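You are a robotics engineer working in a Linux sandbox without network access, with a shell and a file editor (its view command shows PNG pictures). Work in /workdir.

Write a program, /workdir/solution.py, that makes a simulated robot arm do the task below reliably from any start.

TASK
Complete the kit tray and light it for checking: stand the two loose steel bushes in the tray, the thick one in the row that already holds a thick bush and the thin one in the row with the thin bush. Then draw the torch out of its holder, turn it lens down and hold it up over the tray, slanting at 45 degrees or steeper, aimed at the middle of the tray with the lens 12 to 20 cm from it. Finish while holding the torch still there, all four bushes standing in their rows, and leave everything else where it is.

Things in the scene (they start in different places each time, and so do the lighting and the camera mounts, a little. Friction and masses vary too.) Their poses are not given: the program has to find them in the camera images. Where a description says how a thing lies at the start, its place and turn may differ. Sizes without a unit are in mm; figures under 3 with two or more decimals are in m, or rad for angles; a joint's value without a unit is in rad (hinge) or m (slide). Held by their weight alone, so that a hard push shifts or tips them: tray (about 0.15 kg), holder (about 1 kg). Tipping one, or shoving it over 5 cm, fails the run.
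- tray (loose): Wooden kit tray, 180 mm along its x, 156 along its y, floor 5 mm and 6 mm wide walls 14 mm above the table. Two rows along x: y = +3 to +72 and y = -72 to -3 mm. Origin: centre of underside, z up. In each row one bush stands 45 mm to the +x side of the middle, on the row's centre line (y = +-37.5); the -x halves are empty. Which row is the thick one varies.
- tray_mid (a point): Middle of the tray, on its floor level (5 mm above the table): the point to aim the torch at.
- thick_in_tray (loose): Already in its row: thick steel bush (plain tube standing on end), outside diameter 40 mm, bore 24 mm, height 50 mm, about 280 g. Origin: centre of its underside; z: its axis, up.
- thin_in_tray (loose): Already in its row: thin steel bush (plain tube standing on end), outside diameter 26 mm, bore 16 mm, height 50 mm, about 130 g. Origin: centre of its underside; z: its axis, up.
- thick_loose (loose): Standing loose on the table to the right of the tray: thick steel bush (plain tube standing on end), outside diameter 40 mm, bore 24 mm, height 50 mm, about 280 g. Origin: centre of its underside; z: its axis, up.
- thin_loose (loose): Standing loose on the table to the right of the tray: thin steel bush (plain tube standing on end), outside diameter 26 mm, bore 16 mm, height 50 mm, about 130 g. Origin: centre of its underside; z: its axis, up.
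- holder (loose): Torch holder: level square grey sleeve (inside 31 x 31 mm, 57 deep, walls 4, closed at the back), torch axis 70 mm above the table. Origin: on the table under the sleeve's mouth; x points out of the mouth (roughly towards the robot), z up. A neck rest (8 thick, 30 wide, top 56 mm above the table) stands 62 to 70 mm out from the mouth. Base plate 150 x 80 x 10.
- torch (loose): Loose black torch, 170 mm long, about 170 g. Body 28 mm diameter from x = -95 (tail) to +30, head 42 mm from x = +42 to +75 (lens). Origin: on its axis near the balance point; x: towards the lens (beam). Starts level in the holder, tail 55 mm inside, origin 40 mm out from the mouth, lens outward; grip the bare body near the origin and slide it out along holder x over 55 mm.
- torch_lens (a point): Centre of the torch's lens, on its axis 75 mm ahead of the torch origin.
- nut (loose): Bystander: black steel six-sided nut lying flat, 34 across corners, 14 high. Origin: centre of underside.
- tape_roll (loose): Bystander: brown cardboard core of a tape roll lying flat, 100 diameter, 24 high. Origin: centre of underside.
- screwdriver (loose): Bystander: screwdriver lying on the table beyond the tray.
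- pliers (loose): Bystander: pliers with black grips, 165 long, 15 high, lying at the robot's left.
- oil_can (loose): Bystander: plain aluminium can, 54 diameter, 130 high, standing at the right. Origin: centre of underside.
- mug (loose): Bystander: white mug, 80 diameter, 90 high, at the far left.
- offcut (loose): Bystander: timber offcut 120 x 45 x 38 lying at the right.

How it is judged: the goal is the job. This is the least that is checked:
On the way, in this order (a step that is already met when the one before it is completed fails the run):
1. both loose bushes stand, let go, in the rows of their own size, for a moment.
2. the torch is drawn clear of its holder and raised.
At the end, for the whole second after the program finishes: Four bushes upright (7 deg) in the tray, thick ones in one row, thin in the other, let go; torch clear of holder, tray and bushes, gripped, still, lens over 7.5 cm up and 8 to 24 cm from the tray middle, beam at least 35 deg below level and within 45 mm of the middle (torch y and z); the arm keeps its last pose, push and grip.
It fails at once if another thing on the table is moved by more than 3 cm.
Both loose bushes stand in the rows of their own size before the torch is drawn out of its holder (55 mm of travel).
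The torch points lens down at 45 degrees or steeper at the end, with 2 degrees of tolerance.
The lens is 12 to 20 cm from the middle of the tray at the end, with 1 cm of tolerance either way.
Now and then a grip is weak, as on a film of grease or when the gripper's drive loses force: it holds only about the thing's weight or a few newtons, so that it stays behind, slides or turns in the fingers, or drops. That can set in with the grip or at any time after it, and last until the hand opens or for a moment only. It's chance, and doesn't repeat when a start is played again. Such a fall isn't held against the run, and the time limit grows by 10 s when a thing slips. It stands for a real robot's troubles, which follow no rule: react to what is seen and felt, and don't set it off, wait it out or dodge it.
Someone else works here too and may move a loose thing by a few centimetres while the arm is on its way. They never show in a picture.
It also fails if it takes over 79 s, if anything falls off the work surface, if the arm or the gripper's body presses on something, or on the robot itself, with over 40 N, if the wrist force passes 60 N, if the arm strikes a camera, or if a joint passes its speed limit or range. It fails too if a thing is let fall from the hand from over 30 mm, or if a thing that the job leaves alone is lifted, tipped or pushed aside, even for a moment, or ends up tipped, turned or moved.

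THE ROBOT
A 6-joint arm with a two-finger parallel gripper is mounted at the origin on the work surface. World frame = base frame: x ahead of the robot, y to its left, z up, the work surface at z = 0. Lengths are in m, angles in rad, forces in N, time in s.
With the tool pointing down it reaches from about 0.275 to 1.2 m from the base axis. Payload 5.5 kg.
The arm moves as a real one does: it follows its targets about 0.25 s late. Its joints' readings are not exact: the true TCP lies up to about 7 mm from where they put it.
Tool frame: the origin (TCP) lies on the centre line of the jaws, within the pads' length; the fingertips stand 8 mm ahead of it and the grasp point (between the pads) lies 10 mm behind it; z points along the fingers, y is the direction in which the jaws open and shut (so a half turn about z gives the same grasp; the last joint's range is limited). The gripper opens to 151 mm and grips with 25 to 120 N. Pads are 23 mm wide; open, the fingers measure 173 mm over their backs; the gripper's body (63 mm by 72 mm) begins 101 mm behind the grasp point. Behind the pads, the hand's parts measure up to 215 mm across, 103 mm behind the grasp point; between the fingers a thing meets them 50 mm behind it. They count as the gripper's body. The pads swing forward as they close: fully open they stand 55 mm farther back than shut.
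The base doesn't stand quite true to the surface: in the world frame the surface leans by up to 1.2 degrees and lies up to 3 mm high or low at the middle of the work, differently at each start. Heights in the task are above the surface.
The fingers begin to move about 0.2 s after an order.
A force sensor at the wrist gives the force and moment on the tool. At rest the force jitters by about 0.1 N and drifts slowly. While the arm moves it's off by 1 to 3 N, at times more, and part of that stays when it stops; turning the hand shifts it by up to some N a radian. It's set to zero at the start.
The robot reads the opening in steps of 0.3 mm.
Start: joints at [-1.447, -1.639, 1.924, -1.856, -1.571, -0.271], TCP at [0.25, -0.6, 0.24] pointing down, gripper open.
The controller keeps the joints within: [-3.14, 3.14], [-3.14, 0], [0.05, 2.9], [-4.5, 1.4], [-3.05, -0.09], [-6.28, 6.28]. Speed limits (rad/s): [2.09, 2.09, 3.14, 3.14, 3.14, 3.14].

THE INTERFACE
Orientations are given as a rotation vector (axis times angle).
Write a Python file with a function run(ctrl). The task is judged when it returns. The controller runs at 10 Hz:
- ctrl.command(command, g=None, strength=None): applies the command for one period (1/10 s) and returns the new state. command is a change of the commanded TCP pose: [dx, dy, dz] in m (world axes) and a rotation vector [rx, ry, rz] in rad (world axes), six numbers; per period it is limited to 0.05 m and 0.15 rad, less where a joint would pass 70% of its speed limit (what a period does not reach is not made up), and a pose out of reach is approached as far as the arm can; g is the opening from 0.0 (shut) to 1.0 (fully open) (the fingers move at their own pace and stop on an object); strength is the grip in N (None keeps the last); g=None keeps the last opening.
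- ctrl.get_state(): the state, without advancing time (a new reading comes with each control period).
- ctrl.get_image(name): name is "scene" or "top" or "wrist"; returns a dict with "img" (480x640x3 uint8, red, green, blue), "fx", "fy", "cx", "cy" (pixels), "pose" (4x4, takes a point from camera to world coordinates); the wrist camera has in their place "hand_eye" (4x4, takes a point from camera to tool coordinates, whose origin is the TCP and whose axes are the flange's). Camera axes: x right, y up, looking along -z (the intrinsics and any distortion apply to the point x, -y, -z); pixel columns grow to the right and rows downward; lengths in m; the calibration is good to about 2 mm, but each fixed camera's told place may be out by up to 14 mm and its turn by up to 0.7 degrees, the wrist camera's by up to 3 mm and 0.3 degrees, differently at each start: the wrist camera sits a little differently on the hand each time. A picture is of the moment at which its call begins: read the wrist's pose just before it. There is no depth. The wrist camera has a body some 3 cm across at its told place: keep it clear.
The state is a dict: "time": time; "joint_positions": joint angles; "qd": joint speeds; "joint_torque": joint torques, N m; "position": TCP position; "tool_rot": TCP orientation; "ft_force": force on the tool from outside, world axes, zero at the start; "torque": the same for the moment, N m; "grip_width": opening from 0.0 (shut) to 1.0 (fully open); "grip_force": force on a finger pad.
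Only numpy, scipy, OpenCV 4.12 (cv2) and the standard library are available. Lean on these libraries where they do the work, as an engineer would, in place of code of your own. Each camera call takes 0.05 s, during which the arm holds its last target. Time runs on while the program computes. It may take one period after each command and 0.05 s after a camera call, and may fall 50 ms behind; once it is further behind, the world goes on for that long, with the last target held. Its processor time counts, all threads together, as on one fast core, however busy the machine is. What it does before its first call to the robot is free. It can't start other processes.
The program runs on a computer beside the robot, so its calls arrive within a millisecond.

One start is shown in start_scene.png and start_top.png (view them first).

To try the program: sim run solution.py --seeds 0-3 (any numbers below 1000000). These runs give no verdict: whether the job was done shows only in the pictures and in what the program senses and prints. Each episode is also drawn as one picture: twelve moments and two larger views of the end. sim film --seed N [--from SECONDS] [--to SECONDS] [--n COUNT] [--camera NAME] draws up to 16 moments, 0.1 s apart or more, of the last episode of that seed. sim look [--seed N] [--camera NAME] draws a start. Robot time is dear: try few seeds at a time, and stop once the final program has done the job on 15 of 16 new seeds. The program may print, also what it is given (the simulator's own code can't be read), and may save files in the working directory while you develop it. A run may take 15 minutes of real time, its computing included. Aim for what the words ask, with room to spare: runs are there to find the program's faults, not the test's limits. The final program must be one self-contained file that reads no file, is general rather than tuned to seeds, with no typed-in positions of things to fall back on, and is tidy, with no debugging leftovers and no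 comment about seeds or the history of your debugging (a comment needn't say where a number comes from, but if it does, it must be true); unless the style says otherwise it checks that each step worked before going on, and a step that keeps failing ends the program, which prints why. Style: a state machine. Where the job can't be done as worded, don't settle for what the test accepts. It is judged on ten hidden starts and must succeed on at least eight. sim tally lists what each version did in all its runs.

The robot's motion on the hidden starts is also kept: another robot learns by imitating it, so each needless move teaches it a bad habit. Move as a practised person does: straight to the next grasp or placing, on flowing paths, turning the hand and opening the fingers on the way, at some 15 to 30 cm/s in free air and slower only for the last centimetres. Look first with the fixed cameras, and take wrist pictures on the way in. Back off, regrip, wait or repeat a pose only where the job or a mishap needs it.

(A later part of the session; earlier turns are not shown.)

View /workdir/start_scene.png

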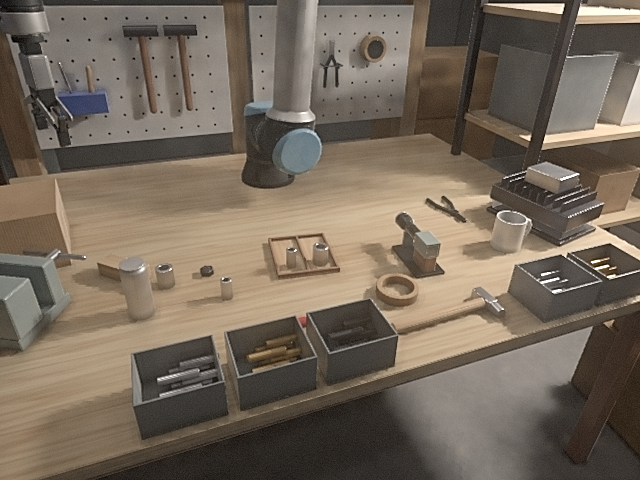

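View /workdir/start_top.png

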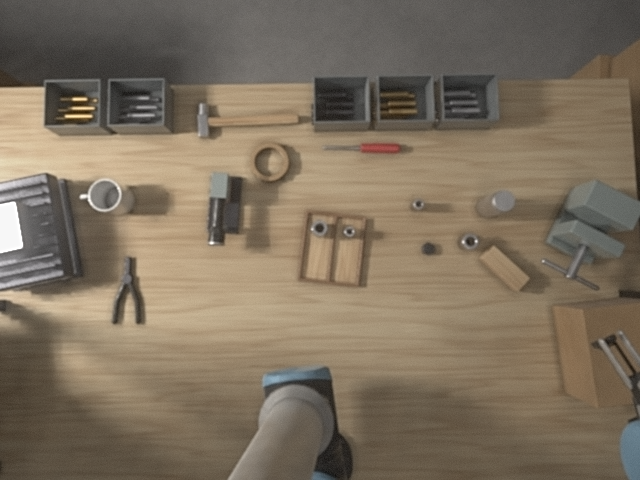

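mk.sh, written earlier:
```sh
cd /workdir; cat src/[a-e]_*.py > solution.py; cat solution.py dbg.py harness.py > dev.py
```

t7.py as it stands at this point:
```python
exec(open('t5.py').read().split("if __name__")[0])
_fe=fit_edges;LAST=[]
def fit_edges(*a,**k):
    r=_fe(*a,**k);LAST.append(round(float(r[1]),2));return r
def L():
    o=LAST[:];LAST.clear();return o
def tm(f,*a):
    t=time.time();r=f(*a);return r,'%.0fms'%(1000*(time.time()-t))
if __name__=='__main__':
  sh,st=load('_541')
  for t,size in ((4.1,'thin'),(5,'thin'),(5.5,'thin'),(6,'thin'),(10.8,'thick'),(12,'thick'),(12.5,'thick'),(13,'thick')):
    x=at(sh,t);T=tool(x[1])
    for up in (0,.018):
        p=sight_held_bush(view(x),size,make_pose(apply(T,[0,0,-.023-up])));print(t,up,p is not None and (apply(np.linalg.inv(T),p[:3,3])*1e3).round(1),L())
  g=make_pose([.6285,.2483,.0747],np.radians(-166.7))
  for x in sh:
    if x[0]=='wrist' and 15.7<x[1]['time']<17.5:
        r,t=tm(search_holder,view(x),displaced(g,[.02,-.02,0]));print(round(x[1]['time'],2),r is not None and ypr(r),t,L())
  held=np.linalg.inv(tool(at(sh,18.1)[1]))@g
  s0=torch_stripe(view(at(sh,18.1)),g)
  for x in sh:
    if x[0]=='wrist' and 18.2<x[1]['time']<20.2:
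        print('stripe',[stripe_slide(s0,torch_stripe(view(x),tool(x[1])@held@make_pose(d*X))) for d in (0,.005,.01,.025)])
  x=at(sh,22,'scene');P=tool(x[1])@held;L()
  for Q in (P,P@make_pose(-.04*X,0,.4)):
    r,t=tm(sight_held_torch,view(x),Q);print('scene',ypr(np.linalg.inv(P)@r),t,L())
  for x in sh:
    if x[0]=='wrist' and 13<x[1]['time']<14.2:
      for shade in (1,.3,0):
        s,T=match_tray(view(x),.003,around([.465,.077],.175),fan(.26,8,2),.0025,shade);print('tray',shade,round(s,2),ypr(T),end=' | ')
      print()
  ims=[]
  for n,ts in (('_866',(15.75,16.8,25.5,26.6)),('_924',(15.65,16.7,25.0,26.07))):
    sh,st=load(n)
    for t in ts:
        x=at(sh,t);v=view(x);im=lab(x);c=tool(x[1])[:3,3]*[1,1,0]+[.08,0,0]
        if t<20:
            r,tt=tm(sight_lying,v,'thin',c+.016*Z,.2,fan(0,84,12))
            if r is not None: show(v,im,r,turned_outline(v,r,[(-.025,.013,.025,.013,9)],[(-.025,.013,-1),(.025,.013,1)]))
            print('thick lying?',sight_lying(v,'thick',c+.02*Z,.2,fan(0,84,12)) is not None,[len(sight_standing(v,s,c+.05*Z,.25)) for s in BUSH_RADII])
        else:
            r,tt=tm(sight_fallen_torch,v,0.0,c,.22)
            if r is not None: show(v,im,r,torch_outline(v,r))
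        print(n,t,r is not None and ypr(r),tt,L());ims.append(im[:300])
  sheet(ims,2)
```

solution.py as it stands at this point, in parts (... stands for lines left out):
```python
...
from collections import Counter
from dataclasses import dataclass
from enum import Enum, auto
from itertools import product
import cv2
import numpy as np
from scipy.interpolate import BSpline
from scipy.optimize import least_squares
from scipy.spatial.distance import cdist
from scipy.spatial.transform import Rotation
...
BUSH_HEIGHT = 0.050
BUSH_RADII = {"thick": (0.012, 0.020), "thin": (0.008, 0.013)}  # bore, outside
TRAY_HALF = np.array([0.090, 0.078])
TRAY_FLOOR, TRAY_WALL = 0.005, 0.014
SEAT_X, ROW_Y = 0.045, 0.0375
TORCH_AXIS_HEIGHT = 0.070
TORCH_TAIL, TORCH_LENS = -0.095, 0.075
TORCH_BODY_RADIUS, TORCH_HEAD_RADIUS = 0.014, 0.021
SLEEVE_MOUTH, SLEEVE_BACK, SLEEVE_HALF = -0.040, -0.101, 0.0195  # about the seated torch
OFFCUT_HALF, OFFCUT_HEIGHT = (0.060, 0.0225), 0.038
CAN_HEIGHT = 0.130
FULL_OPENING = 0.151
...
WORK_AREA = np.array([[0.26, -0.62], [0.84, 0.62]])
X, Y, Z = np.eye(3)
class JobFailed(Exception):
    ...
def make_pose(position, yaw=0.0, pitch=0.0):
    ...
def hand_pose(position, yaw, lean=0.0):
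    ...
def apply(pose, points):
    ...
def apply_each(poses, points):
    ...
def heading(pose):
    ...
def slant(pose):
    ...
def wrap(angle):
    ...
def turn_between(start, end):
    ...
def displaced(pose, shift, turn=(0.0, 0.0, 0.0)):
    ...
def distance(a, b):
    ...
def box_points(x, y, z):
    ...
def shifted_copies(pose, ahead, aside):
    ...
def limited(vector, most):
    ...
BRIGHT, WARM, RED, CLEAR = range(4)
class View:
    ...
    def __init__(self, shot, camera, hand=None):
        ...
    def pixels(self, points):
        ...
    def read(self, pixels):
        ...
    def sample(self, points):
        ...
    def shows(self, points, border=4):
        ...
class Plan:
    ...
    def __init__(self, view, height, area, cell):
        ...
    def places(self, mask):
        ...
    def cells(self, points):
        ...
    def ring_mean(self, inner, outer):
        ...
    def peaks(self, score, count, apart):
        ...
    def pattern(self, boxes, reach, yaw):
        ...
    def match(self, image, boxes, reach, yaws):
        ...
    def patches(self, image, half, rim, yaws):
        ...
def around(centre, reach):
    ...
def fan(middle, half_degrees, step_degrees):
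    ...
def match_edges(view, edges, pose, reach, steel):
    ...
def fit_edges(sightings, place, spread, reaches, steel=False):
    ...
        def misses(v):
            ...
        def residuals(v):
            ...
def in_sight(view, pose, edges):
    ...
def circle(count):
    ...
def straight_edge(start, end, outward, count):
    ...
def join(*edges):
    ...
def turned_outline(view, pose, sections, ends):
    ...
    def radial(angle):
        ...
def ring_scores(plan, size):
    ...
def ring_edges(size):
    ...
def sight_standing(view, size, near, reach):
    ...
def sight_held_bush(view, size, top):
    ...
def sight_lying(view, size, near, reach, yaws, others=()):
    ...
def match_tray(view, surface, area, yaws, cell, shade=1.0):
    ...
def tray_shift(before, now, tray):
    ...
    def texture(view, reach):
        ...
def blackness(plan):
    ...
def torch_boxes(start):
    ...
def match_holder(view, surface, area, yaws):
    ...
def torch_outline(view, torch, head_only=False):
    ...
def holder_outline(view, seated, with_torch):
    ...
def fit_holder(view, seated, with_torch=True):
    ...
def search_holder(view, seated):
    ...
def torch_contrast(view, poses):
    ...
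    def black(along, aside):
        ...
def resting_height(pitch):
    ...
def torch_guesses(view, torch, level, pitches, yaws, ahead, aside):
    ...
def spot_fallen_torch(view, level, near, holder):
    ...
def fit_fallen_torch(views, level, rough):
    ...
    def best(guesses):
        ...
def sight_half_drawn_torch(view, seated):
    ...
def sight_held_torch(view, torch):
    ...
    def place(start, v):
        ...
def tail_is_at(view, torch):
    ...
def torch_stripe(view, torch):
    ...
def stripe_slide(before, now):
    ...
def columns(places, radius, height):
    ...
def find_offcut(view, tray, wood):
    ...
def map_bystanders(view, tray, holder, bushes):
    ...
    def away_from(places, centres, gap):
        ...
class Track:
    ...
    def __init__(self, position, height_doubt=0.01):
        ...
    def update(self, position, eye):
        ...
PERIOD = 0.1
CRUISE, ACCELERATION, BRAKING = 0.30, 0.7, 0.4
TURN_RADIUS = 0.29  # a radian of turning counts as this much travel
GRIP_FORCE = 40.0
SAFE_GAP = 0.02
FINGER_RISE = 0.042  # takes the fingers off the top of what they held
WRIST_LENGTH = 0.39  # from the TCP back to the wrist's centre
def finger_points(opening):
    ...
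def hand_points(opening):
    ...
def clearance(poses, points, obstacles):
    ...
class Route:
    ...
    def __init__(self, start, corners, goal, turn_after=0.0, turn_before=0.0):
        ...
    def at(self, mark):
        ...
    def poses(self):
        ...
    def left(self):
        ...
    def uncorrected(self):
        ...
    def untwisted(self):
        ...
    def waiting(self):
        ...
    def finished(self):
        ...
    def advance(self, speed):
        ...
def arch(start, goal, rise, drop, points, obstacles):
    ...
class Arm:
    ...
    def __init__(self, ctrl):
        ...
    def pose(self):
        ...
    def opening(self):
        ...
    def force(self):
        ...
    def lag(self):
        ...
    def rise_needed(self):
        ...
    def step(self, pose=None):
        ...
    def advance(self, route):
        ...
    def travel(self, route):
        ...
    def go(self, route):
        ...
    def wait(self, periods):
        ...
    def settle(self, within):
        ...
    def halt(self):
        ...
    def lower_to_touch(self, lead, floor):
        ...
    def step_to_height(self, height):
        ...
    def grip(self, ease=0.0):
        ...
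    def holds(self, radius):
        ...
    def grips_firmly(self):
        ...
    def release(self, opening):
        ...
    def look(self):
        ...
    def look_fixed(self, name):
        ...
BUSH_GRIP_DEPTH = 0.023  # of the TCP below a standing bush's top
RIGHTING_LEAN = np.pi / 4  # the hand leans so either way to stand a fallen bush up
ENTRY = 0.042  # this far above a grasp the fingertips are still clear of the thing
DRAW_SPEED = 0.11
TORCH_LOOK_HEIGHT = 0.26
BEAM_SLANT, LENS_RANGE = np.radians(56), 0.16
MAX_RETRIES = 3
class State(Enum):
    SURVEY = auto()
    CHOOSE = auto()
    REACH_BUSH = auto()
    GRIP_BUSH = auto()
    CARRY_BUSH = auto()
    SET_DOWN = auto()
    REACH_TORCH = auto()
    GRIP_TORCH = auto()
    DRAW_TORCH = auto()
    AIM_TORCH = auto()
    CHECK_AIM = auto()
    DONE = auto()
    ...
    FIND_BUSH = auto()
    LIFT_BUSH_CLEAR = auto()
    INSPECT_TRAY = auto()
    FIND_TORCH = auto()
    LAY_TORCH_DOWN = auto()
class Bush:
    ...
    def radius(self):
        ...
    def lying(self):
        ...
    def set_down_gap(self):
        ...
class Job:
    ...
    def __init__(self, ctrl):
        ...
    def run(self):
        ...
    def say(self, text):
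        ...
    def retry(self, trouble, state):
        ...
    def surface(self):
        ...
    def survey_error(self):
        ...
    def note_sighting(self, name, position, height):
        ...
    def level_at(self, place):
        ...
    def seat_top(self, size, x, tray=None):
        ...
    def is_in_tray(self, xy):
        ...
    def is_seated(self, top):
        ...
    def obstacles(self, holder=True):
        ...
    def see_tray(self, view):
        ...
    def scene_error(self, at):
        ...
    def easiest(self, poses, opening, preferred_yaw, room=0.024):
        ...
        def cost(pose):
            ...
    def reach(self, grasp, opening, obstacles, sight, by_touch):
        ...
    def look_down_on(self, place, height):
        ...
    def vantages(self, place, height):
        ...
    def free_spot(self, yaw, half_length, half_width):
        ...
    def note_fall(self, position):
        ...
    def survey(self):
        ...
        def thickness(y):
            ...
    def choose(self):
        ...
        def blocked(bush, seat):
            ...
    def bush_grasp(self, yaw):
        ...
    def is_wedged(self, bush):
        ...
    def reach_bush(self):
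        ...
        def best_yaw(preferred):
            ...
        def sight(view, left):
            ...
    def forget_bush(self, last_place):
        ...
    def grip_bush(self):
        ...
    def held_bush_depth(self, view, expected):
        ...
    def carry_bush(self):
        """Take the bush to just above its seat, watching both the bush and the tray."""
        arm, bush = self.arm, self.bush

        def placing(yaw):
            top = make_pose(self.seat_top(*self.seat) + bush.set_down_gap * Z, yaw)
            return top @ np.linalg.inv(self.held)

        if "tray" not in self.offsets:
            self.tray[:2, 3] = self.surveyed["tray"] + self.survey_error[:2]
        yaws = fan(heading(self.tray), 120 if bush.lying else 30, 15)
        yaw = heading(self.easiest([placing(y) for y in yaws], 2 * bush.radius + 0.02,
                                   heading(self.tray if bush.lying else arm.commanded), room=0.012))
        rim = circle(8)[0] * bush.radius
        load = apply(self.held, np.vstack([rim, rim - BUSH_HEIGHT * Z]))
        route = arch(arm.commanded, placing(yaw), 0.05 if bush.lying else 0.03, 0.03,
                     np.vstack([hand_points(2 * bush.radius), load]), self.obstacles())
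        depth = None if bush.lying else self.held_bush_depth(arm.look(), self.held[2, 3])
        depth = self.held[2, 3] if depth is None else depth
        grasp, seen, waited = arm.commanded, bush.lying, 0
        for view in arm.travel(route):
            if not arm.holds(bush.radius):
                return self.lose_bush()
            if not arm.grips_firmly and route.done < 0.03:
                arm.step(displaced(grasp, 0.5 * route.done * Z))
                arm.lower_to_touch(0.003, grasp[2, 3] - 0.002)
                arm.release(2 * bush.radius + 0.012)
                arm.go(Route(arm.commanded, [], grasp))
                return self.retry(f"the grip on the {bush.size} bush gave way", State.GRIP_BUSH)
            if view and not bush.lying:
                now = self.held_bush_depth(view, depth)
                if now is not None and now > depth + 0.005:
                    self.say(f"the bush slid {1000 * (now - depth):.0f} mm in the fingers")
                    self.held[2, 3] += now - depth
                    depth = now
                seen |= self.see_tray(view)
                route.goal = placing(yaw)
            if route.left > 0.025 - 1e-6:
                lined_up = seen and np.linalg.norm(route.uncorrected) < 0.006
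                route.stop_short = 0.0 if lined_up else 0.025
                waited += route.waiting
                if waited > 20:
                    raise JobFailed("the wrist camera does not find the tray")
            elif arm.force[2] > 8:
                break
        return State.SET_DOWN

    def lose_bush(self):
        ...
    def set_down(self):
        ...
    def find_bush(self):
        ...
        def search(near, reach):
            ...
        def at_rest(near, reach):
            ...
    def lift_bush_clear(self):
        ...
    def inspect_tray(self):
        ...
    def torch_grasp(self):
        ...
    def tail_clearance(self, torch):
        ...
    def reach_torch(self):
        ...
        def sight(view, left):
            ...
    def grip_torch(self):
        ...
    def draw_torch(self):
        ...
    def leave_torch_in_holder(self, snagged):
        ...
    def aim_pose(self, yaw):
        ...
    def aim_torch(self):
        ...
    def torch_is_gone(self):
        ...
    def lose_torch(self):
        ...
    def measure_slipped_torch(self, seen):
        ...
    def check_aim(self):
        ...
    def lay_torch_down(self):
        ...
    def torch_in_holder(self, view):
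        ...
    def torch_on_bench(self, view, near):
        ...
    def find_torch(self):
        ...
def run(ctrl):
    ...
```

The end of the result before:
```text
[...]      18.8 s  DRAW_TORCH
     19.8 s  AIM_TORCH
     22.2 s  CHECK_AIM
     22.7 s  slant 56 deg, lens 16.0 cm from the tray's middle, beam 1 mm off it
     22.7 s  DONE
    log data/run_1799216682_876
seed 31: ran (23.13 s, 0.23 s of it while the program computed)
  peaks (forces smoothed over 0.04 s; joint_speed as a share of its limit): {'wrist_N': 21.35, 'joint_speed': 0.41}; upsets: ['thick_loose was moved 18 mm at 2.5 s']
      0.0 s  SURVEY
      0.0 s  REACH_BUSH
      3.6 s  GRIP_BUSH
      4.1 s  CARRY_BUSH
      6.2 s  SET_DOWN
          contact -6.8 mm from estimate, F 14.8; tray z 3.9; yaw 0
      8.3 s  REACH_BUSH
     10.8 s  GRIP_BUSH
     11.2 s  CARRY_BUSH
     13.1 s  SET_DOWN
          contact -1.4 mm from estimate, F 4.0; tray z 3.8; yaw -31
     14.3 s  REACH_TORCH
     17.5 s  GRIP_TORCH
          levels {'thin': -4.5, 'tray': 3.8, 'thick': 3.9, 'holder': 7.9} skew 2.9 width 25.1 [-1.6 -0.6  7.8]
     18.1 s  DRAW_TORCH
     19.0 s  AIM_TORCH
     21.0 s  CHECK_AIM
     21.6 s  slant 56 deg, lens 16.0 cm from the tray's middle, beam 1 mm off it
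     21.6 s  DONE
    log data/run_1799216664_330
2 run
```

```bash
cd /workdir && cat tr.py; python3 tr.py 682_876 3.0 4.6 5.8 8.4 10.2 11.8; cat > t14.py <<'E'
exec(open('t7.py').read().split("\nif __name__")[0])
for n,spans in (('682_876',(('thin',1,3.7,4.1,8),('thick',8.5,10.6,10.9,15))),('664_330',(('thin',1,3.7,4.1,8),('thick',8.5,10.9,11.2,14.2)))):
  sh,st=load(n)
  for size,a,b,c,d in spans:
    T=tool(at(sh,c)[1]);top=apply(T,[0,0,-.023])
    print(n,size,'gripped top',(top*1e3).round(1))
    for x in sh:
        if x[0]!='wrist':continue
        t=x[1]['time']
        if a<t<b:
            r=sight_standing(view(x),size,top,.05);print('  in %.1f'%t,(1e3*x[1]['position'][2]).round(0),r and (r[0]*1e3).round(1),L())
        if c-.1<t<d:
            T=tool(x[1]);p=sight_held_bush(view(x),size,make_pose(apply(T,[0,0,-.023]),heading(T)));print('  held %.1f'%t,p is not None and (apply(np.linalg.inv(T),p[:3,3])*1e3).round(1),L())
E
python3 t14.py
```

```text
exec(open('lib.py').read())
sh,st=load(sys.argv[1])
for c,g,s in st:
    if any(float(a)<s['time']<float(b) for a,b in zip(sys.argv[2::2],sys.argv[3::2])): print('%.2f'%s['time'],round(g*151),(s['position']*1000).round(1),s['ft_force'].round(1),round(s['grip_width']*151,1),round(s['grip_force'],1),(c[:3]*1000).round(1))
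3.09 54 [ 485.9 -313.3   83.9] [-0.1  0.3 -0.1] 53.9 0.0 [ -0.   -0.5 -14.8]
3.19 54 [ 486.4 -312.8   70. ] [0.5 0.3 0.9] 53.9 0.0 [ -0.   -0.2 -11. ]
3.34 54 [ 486.5 -312.6   52.2] [ 0.7  0.8 -0.6] 53.9 0.0 [-0.  -0.4 -7. ]
3.44 54 [ 486.5 -312.7   43.8] [-0.8  0.2 -0.2] 53.9 0.0 [-0.  -0.2 -2.8]
3.59 54 [ 486.4 -312.8   35.3] [-0.1 -0.3 -0.5] 53.9 0.0 [-0.1 -0.4  0.2]
3.69 0 [ 486.4 -313.    32.6] [-0.5  0.2  0.1] 53.9 0.0 [0.  0.  0.7]
3.79 0 [ 486.4 -313.2   31.6] [-0.2 -0.3 -0.2] 53.9 0.0 [0.  0.  0.7]
3.89 0 [ 486.3 -313.3   31.3] [-0.6 -0.2 -0.3] 39.7 0.0 [0.  0.  0.7]
3.99 0 [ 486.4 -313.4   31.7] [-4.5  3.1 25.1] 24.0 27.6 [0.  0.  0.7]
4.09 0 [ 486.4 -313.4   32.2] [-0.2 -0.  -1.8] 23.5 39.9 [0. 0. 0.]
4.24 0 [ 486.2 -313.3   32.7] [-0.3  0.5 -1.6] 23.5 39.9 [0. 0. 7.]
4.34 0 [ 486.2 -313.2   35.2] [-0.1  0.5 -2.6] 23.5 39.9 [ 0. -0. 14.]
4.49 0 [ 486.3 -313.1   45.2] [ 0.7 -1.8 -1.6] 23.5 39.9 [-1.   5.7 18.6]
4.59 0 [ 485.9 -310.8   55.2] [ 1.1 -1.8 -2.2] 23.5 39.9 [-4.7 26.3  7.8]
5.84 0 [452.2 -44.4  83. ] [-1.5 -0.6 -0.5] 23.5 39.9 [-3.2 18.6 -5.8]
5.99 0 [447.7 -17.   78. ] [-0.   1.1 -0.1] 23.5 39.9 [ -0.9   5.4 -13.4]
6.09 0 [445.7  -5.4  71.8] [-1.  -0.6  0.5] 23.5 39.9 [  0.    0.  -11.8]
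6.24 0 [443.8   3.7  59.2] [ 0.3 -0.9 -2.7] 23.5 39.9 [ 0.3  2.3 -5.5]
6.34 0 [443.3   6.9  52.5] [-0.2 -0.2 -2. ] 23.5 39.9 [ 0.1  0.9 -2.8]
6.49 0 [443.    9.8  45.4] [-0.4  0.9 -2. ] 23.5 39.9 [0. 0. 0.]
6.59 0 [443.   10.8  43.1] [-0.3  0.8 -1.8] 23.5 39.9 [0. 0. 0.]
6.69 0 [443.   11.2  41.9] [-0.   0.2 -2.1] 23.5 39.9 [ 0.   0.  -0.6]
6.79 0 [443.   11.5  41.1] [-0.2 -0.1 -1.5] 23.5 39.9 [ 0.   0.  -1.2]
6.89 0 [443.1  11.6  40.3] [-0.4 -0.1 -1.7] 23.5 39.9 [ 0.   0.  -0.8]
6.99 0 [443.1  11.6  39.4] [-0.2  0.  -1.4] 23.5 39.9 [ 0.   0.  -0.8]
7.09 0 [443.   11.7  38.5] [-0.3  0.2 -1.7] 23.5 39.9 [ 0.   0.  -0.9]
7.19 0 [443.   11.7  37.7] [-0.5  0.6 -1.6] 23.5 39.9 [ 0.   0.  -0.9]
7.29 0 [443.   11.7  36.8] [-0.1  0.2 -1.6] 23.5 39.9 [ 0.   0.  -0.8]
7.39 0 [443.   11.7  36. ] [-0.2  0.6 -1. ] 23.5 39.9 [ 0.   0.  -0.9]
7.49 0 [443.   11.7  35.1] [ 0.   0.3 -1.5] 23.5 39.9 [ 0.   0.  -0.8]
7.59 0 [443.1  11.7  34.3] [-0.3  0.5 -1.3] 23.5 39.9 [ 0.   0.  -0.9]
7.69 0 [443.   11.7  33.4] [-0.1  0.3 -1.8] 23.5 39.9 [ 0.   0.  -0.8]
7.79 0 [443.2  11.6  32.6] [-3.   1.8 10.4] 23.5 41.4 [ 0.   0.  -0.9]
7.89 48 [443.8  11.4  32.5] [-5.5  2.6 20.4] 23.5 42.7 [0.  0.  2.1]
7.99 48 [443.9  11.3  32.6] [-3.   1.9 12.8] 23.5 41.8 [0. 0. 0.]
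8.09 48 [443.2  11.6  32.3] [-0.4  0.6  0.3] 37.7 0.0 [0. 0. 0.]
8.24 48 [443.1  11.7  32.8] [-0.2  0.1 -0.6] 48.1 0.0 [ 0.  -0.  10.7]
8.34 48 [443.   11.7  36.4] [-0.6  0.3 -0.8] 48.1 0.0 [ 0.   0.  17.7]
10.24 68 [ 696.  -136.3   57.1] [ 0.1  0.3 -0.1] 67.9 0.0 [-0.2  0.4 -7.7]
10.34 68 [ 696.9 -136.7   48.1] [-0.5 -0.5 -0.5] 67.9 0.0 [-0.1  0.2 -4.2]
10.49 68 [ 697.2 -136.6   38.6] [-0.8 -0.4 -0.1] 67.9 0.0 [-0.2  0.4  0.3]
10.59 0 [ 697.2 -136.5   35.4] [-0.9 -0.5 -0. ] 67.9 0.0 [0.  0.  0.7]
10.69 0 [ 697.2 -136.4   34.1] [-0.7 -0.1 -0.2] 67.9 0.0 [0.  0.  0.7]
10.79 0 [ 697.2 -136.3   33.9] [-0.6 -0.  -0.4] 53.6 0.0 [0.  0.  0.7]
10.89 0 [ 697.3 -136.3   34.2] [-9.4  3.4 20.2] 38.6 38.9 [0.  0.  0.7]
11.04 0 [ 697.  -136.2   34.8] [-0.7 -0.2 -3.8] 38.6 41.1 [-0.  0.  7.]
11.14 0 [ 696.8 -136.1   37.3] [-0.8 -0.6 -4.7] 38.6 41.0 [ 0.  0. 14.]
11.29 0 [ 696.9 -136.2   47.5] [-0.5  0.8 -3.4] 38.6 41.1 [ 0.  0. 21.]
11.39 0 [ 696.4 -136.1   58.5] [ 0.2 -0.5 -3.8] 38.6 41.0 [-13.1   3.8  22.4]
11.54 0 [ 690.2 -134.4   81.3] [ 0.8 -0.4 -3.6] 38.6 41.1 [-27.2   7.9  12.7]
11.64 0 [ 678.2 -130.9   94.7] [ 2.3  0.4 -2.6] 38.6 41.1 [-28.5   8.3   5.5]
11.79 0 [ 650.7 -123.   109.4] [-0.1  0.4 -2.7] 38.6 41.1 [-28.7   8.4   2.4]
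682_876 thin gripped top [ 486.4 -313.4   55.2]
  in 1.2 220.0 [ 488.2 -307.7   47.4] [0.77]
  in 1.4 210.0 [ 487.3 -308.8   49.3] [0.95]
  in 1.7 201.0 [ 486.8 -309.7   49.8] [0.94]
  in 1.9 191.0 [ 486.4 -310.    49.1] [0.97]
  in 2.2 180.0 [ 486.3 -310.7   49.6] [0.95]
  in 2.4 167.0 [ 485.3 -309.5   42.7] [0.84]
  in 2.7 146.0 [ 484.8 -311.3   44. ] [0.89]
  in 2.9 109.0 [ 485.5 -313.1   49.8] [0.92]
  in 3.2 70.0 [ 484.1 -313.5   47. ] [0.72, 0.28]
  in 3.4 44.0 [ 485.5 -314.    51.7] [0.69, 0.16]
  held 4.1 [  0.    0.2 -22.5] [0.48]
  held 4.3 [  0.    0.2 -22.2] [0.44]
  held 4.6 [  0.    0.5 -22.4] [0.41]
  held 4.8 [  0.    0.4 -22.5] [0.44]
  held 5.1 [  0.    0.4 -22.1] [0.5]
  held 5.3 [  0.    0.2 -22.3] [0.45]
  held 5.6 [  0.    0.1 -22.4] [0.56]
  held 5.8 [  0.    0.2 -22.1] [0.53]
  held 6.1 [ -0.    0.1 -21.9] [0.56]
  held 6.3 [  0.    0.3 -22.4] [0.61]
682_876 thick gripped top [ 697.3 -136.3   57.2]
  in 8.6 63.0 [] []
  in 8.8 94.0 [] []
  in 9.1 106.0 [] [0.0, 0.0, 0.0]
  in 9.3 109.0 [ 697.4 -137.2   54.6] [0.61, 0.0]
  in 9.6 108.0 [] [0.48]
  in 9.8 101.0 [ 697.6 -137.2   53.2] [0.64, 0.08]
  in 10.1 75.0 [ 694.4 -136.5   47. ] [0.72, 0.06]
  in 10.3 48.0 [ 694.2 -136.6   48.6] [0.59]
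  held 10.9 [  0.   -0.5 -24.2] [0.52]
  held 11.1 [  0.    0.3 -23. ] [0.47]
  held 11.4 [  0.    1.2 -21.3] [0.42]
  held 11.6 False [0.39, 0.38, 0.23, 0.16]
  held 11.9 [  0.    0.8 -21.9] [0.42]
  held 12.1 [  0.   -0.2 -22.6] [0.53]
  held 12.4 [  0.    1.1 -21.3] [0.44]
  held 12.6 False [0.39, 0.39, 0.25, 0.2]
  held 12.9 False [0.38, 0.39, 0.23, 0.16]
  held 13.1 [  0.    0.5 -22.1] [0.47]
664_330 thin gripped top [ 490.8 -302.4   47.7]
  in 1.2 221.0 [ 489.9 -299.5   43.7] [1.0]
  in 1.4 210.0 [ 490.2 -300.2   43.9] [0.98]
  in 1.7 199.0 [ 489.5 -303.4   48.8] [1.0]
  in 1.9 188.0 [ 490.  -304.1   50.3] [1.0]
  in 2.2 177.0 [ 490.7 -304.6   52.3] [0.95]
  in 2.4 164.0 [ 491.3 -303.7   50.5] [0.98]
  in 2.7 145.0 [ 491.2 -302.9   48.8] [0.92]
  in 2.9 110.0 [ 491.4 -302.5   48.4] [0.92, 0.34]
  in 3.2 70.0 [ 489.4 -302.2   41. ] [0.61, 0.28]
  in 3.4 41.0 [ 487.4 -302.2   37.5] [0.58]
  held 4.1 [  0.    2.8 -20.8] [0.45]
  held 4.3 [  0.    2.7 -20.4] [0.5]
  held 4.6 [  0.    2.8 -20.7] [0.55]
  held 4.8 [ -0.    2.7 -20.3] [0.55]
  held 5.1 [ -0.    2.6 -20.4] [0.55]
  held 5.3 [  0.    2.8 -20.6] [0.53]
  held 5.6 [  0.    2.9 -21. ] [0.55]
  held 5.8 [ -0.    3.  -20.9] [0.55]
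  held 6.1 [  0.    3.  -21.4] [0.58]
664_330 thick gripped top [ 624.4 -279.7   55.8]
  in 8.5 34.0 [] []
  in 8.8 55.0 [] []
  in 9.0 87.0 [] [0.0, 0.0]
  in 9.3 102.0 [ 623.8 -283.    53.5] [0.75]
  in 9.5 107.0 [ 623.6 -283.4   52.6] [0.77]
  in 9.8 107.0 [ 623.3 -282.9   53.5] [0.84, 0.12]
  in 10.0 105.0 [ 622.4 -282.6   52.4] [0.81, 0.06, 0.09]
  in 10.3 93.0 [ 622.4 -281.9   52.1] [0.77]
  in 10.5 64.0 [ 622.  -281.5   51.3] [0.77, 0.16]
  in 10.8 42.0 [ 622.5 -281.7   52.1] [0.7, 0.27]
  held 11.2 [ -0.    3.1 -20.2] [0.59]
  held 11.5 [  0.    3.1 -20.2] [0.58]
  held 11.7 [  0.    3.  -20.3] [0.42]
  held 12.0 [ -0.    2.9 -20.3] [0.56]
  held 12.2 [  0.    2.6 -20.5] [0.5]
  held 12.5 [  0.    3.  -19.8] [0.59]
  held 12.7 [ -0.    2.7 -20.5] [0.61]
  held 13.0 [  0.    3.  -20.5] [0.59]
```

```bash
cd /workdir && python3 - <<'E'
p='src/e_job.py';s=open(p).read()
a='''                if now is not None and now > depth + 0.005:
                    self.say(f"the bush slid {1000 * (now - depth):.0f} mm in the fingers")
                    self.held[2, 3] += now - depth
                    depth = now
'''
b='''                if now is not None:
                    slide, latest = min(now, latest) - depth, now  # two pictures must agree
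                    if slide > 0.005:
                        self.say(f"the bush slid {1000 * slide:.0f} mm in the fingers")
                        self.held[2, 3] += slide
                        depth += slide
'''
assert a in s
s=s.replace(a,b).replace('''        depth = self.held[2, 3] if depth is None else depth
''','''        depth = latest = self.held[2, 3] if depth is None else depth
''')
open(p,'w').write(s)
E
sh mk.sh; md5sum solution.py; sim run solution.py --seeds 100-103
```

```text
21dbd5f6806de39104fe46c36e2b3ab1  solution.py
seed 100: ran (22.45 s, 0.15 s of it while the program computed)
  peaks (forces smoothed over 0.04 s; joint_speed as a share of its limit): {'wrist_N': 18.02, 'joint_speed': 0.56}
  printed:
      0.0 s  SURVEY
      0.0 s  REACH_BUSH
      3.1 s  GRIP_BUSH
      3.7 s  CARRY_BUSH
      5.6 s  SET_DOWN
      6.7 s  REACH_BUSH
      9.1 s  GRIP_BUSH
      9.6 s  CARRY_BUSH
     11.8 s  SET_DOWN
     12.8 s  REACH_TORCH
     16.7 s  GRIP_TORCH
     17.3 s  DRAW_TORCH
     18.3 s  AIM_TORCH
     20.6 s  CHECK_AIM
     21.1 s  slant 56 deg, lens 16.0 cm from the tray's middle, beam 1 mm off it
     21.1 s  DONE
seed 101: ran (22.78 s, 0.13 s of it while the program computed)
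  peaks (forces smoothed over 0.04 s; joint_speed as a share of its limit): {'wrist_N': 21.86, 'joint_speed': 0.42}
  printed:
      0.0 s  SURVEY
      0.0 s  REACH_BUSH
      3.3 s  GRIP_BUSH
      3.7 s  CARRY_BUSH
      5.9 s  SET_DOWN
      7.3 s  REACH_BUSH
      9.4 s  GRIP_BUSH
      9.8 s  CARRY_BUSH
     11.5 s  SET_DOWN
     13.0 s  REACH_TORCH
     16.7 s  GRIP_TORCH
     17.3 s  DRAW_TORCH
     18.2 s  AIM_TORCH
     20.9 s  CHECK_AIM
     21.4 s  slant 56 deg, lens 16.0 cm from the tray's middle, beam 0 mm off it
     21.4 s  DONE
seed 102: ran (26.81 s, 0.21 s of it while the program computed)
  peaks (forces smoothed over 0.04 s; joint_speed as a share of its limit): {'wrist_N': 19.65, 'joint_speed': 0.51}; upsets: ['thick_loose was moved 26 mm at 2.8 s']
  printed:
      0.0 s  SURVEY
      0.0 s  REACH_BUSH
      3.5 s  GRIP_BUSH
      3.9 s  CARRY_BUSH
      6.1 s  SET_DOWN
      7.7 s  REACH_BUSH
     10.7 s  GRIP_BUSH
     11.1 s  CARRY_BUSH
     13.5 s  SET_DOWN
     14.5 s  REACH_TORCH
     17.0 s  GRIP_TORCH
     17.6 s  DRAW_TORCH
     19.3 s  the torch stayed behind in its holder
     19.3 s  FIND_TORCH
     20.5 s  REACH_TORCH
     21.7 s  GRIP_TORCH
     22.4 s  DRAW_TORCH
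     23.0 s  AIM_TORCH
     25.0 s  CHECK_AIM
     25.5 s  slant 56 deg, lens 16.0 cm from the tray's middle, beam 1 mm off it
     25.5 s  DONE
seed 103: ran (27.36 s, 0.16 s of it while the program computed)
  peaks (forces smoothed over 0.04 s; joint_speed as a share of its limit): {'wrist_N': 14.39, 'joint_speed': 0.46}; upsets: ['thick_loose was moved 18 mm at 1.8 s']
  printed:
      0.0 s  SURVEY
      0.0 s  REACH_BUSH
      3.7 s  GRIP_BUSH
      4.1 s  CARRY_BUSH
      6.0 s  SET_DOWN
      7.5 s  REACH_BUSH
      9.3 s  GRIP_BUSH
      9.7 s  CARRY_BUSH
     11.9 s  SET_DOWN
     13.2 s  REACH_TORCH
     16.9 s  GRIP_TORCH
     17.5 s  DRAW_TORCH
     18.3 s  the torch stayed behind in its holder
     18.3 s  FIND_TORCH
     19.6 s  REACH_TORCH
     20.8 s  GRIP_TORCH
     21.5 s  DRAW_TORCH
     22.4 s  AIM_TORCH
     25.6 s  CHECK_AIM
     26.0 s  slant 56 deg, lens 16.0 cm from the tray's middle, beam 1 mm off it
     26.0 s  DONE
seed 100 drawn, picture: /workdir/pics/film_47_100.png
seed 101 drawn, picture: /workdir/pics/film_47_101.png
seed 102 drawn, picture: /workdir/pics/film_47_102.png
seed 103 drawn, picture: /workdir/pics/film_47_103.png
4 run
```

View /workdir/pics/film_47_100.png

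View /workdir/pics/film_47_101.png

View /workdir/pics/film_47_102.png

View /workdir/pics/film_47_103.png

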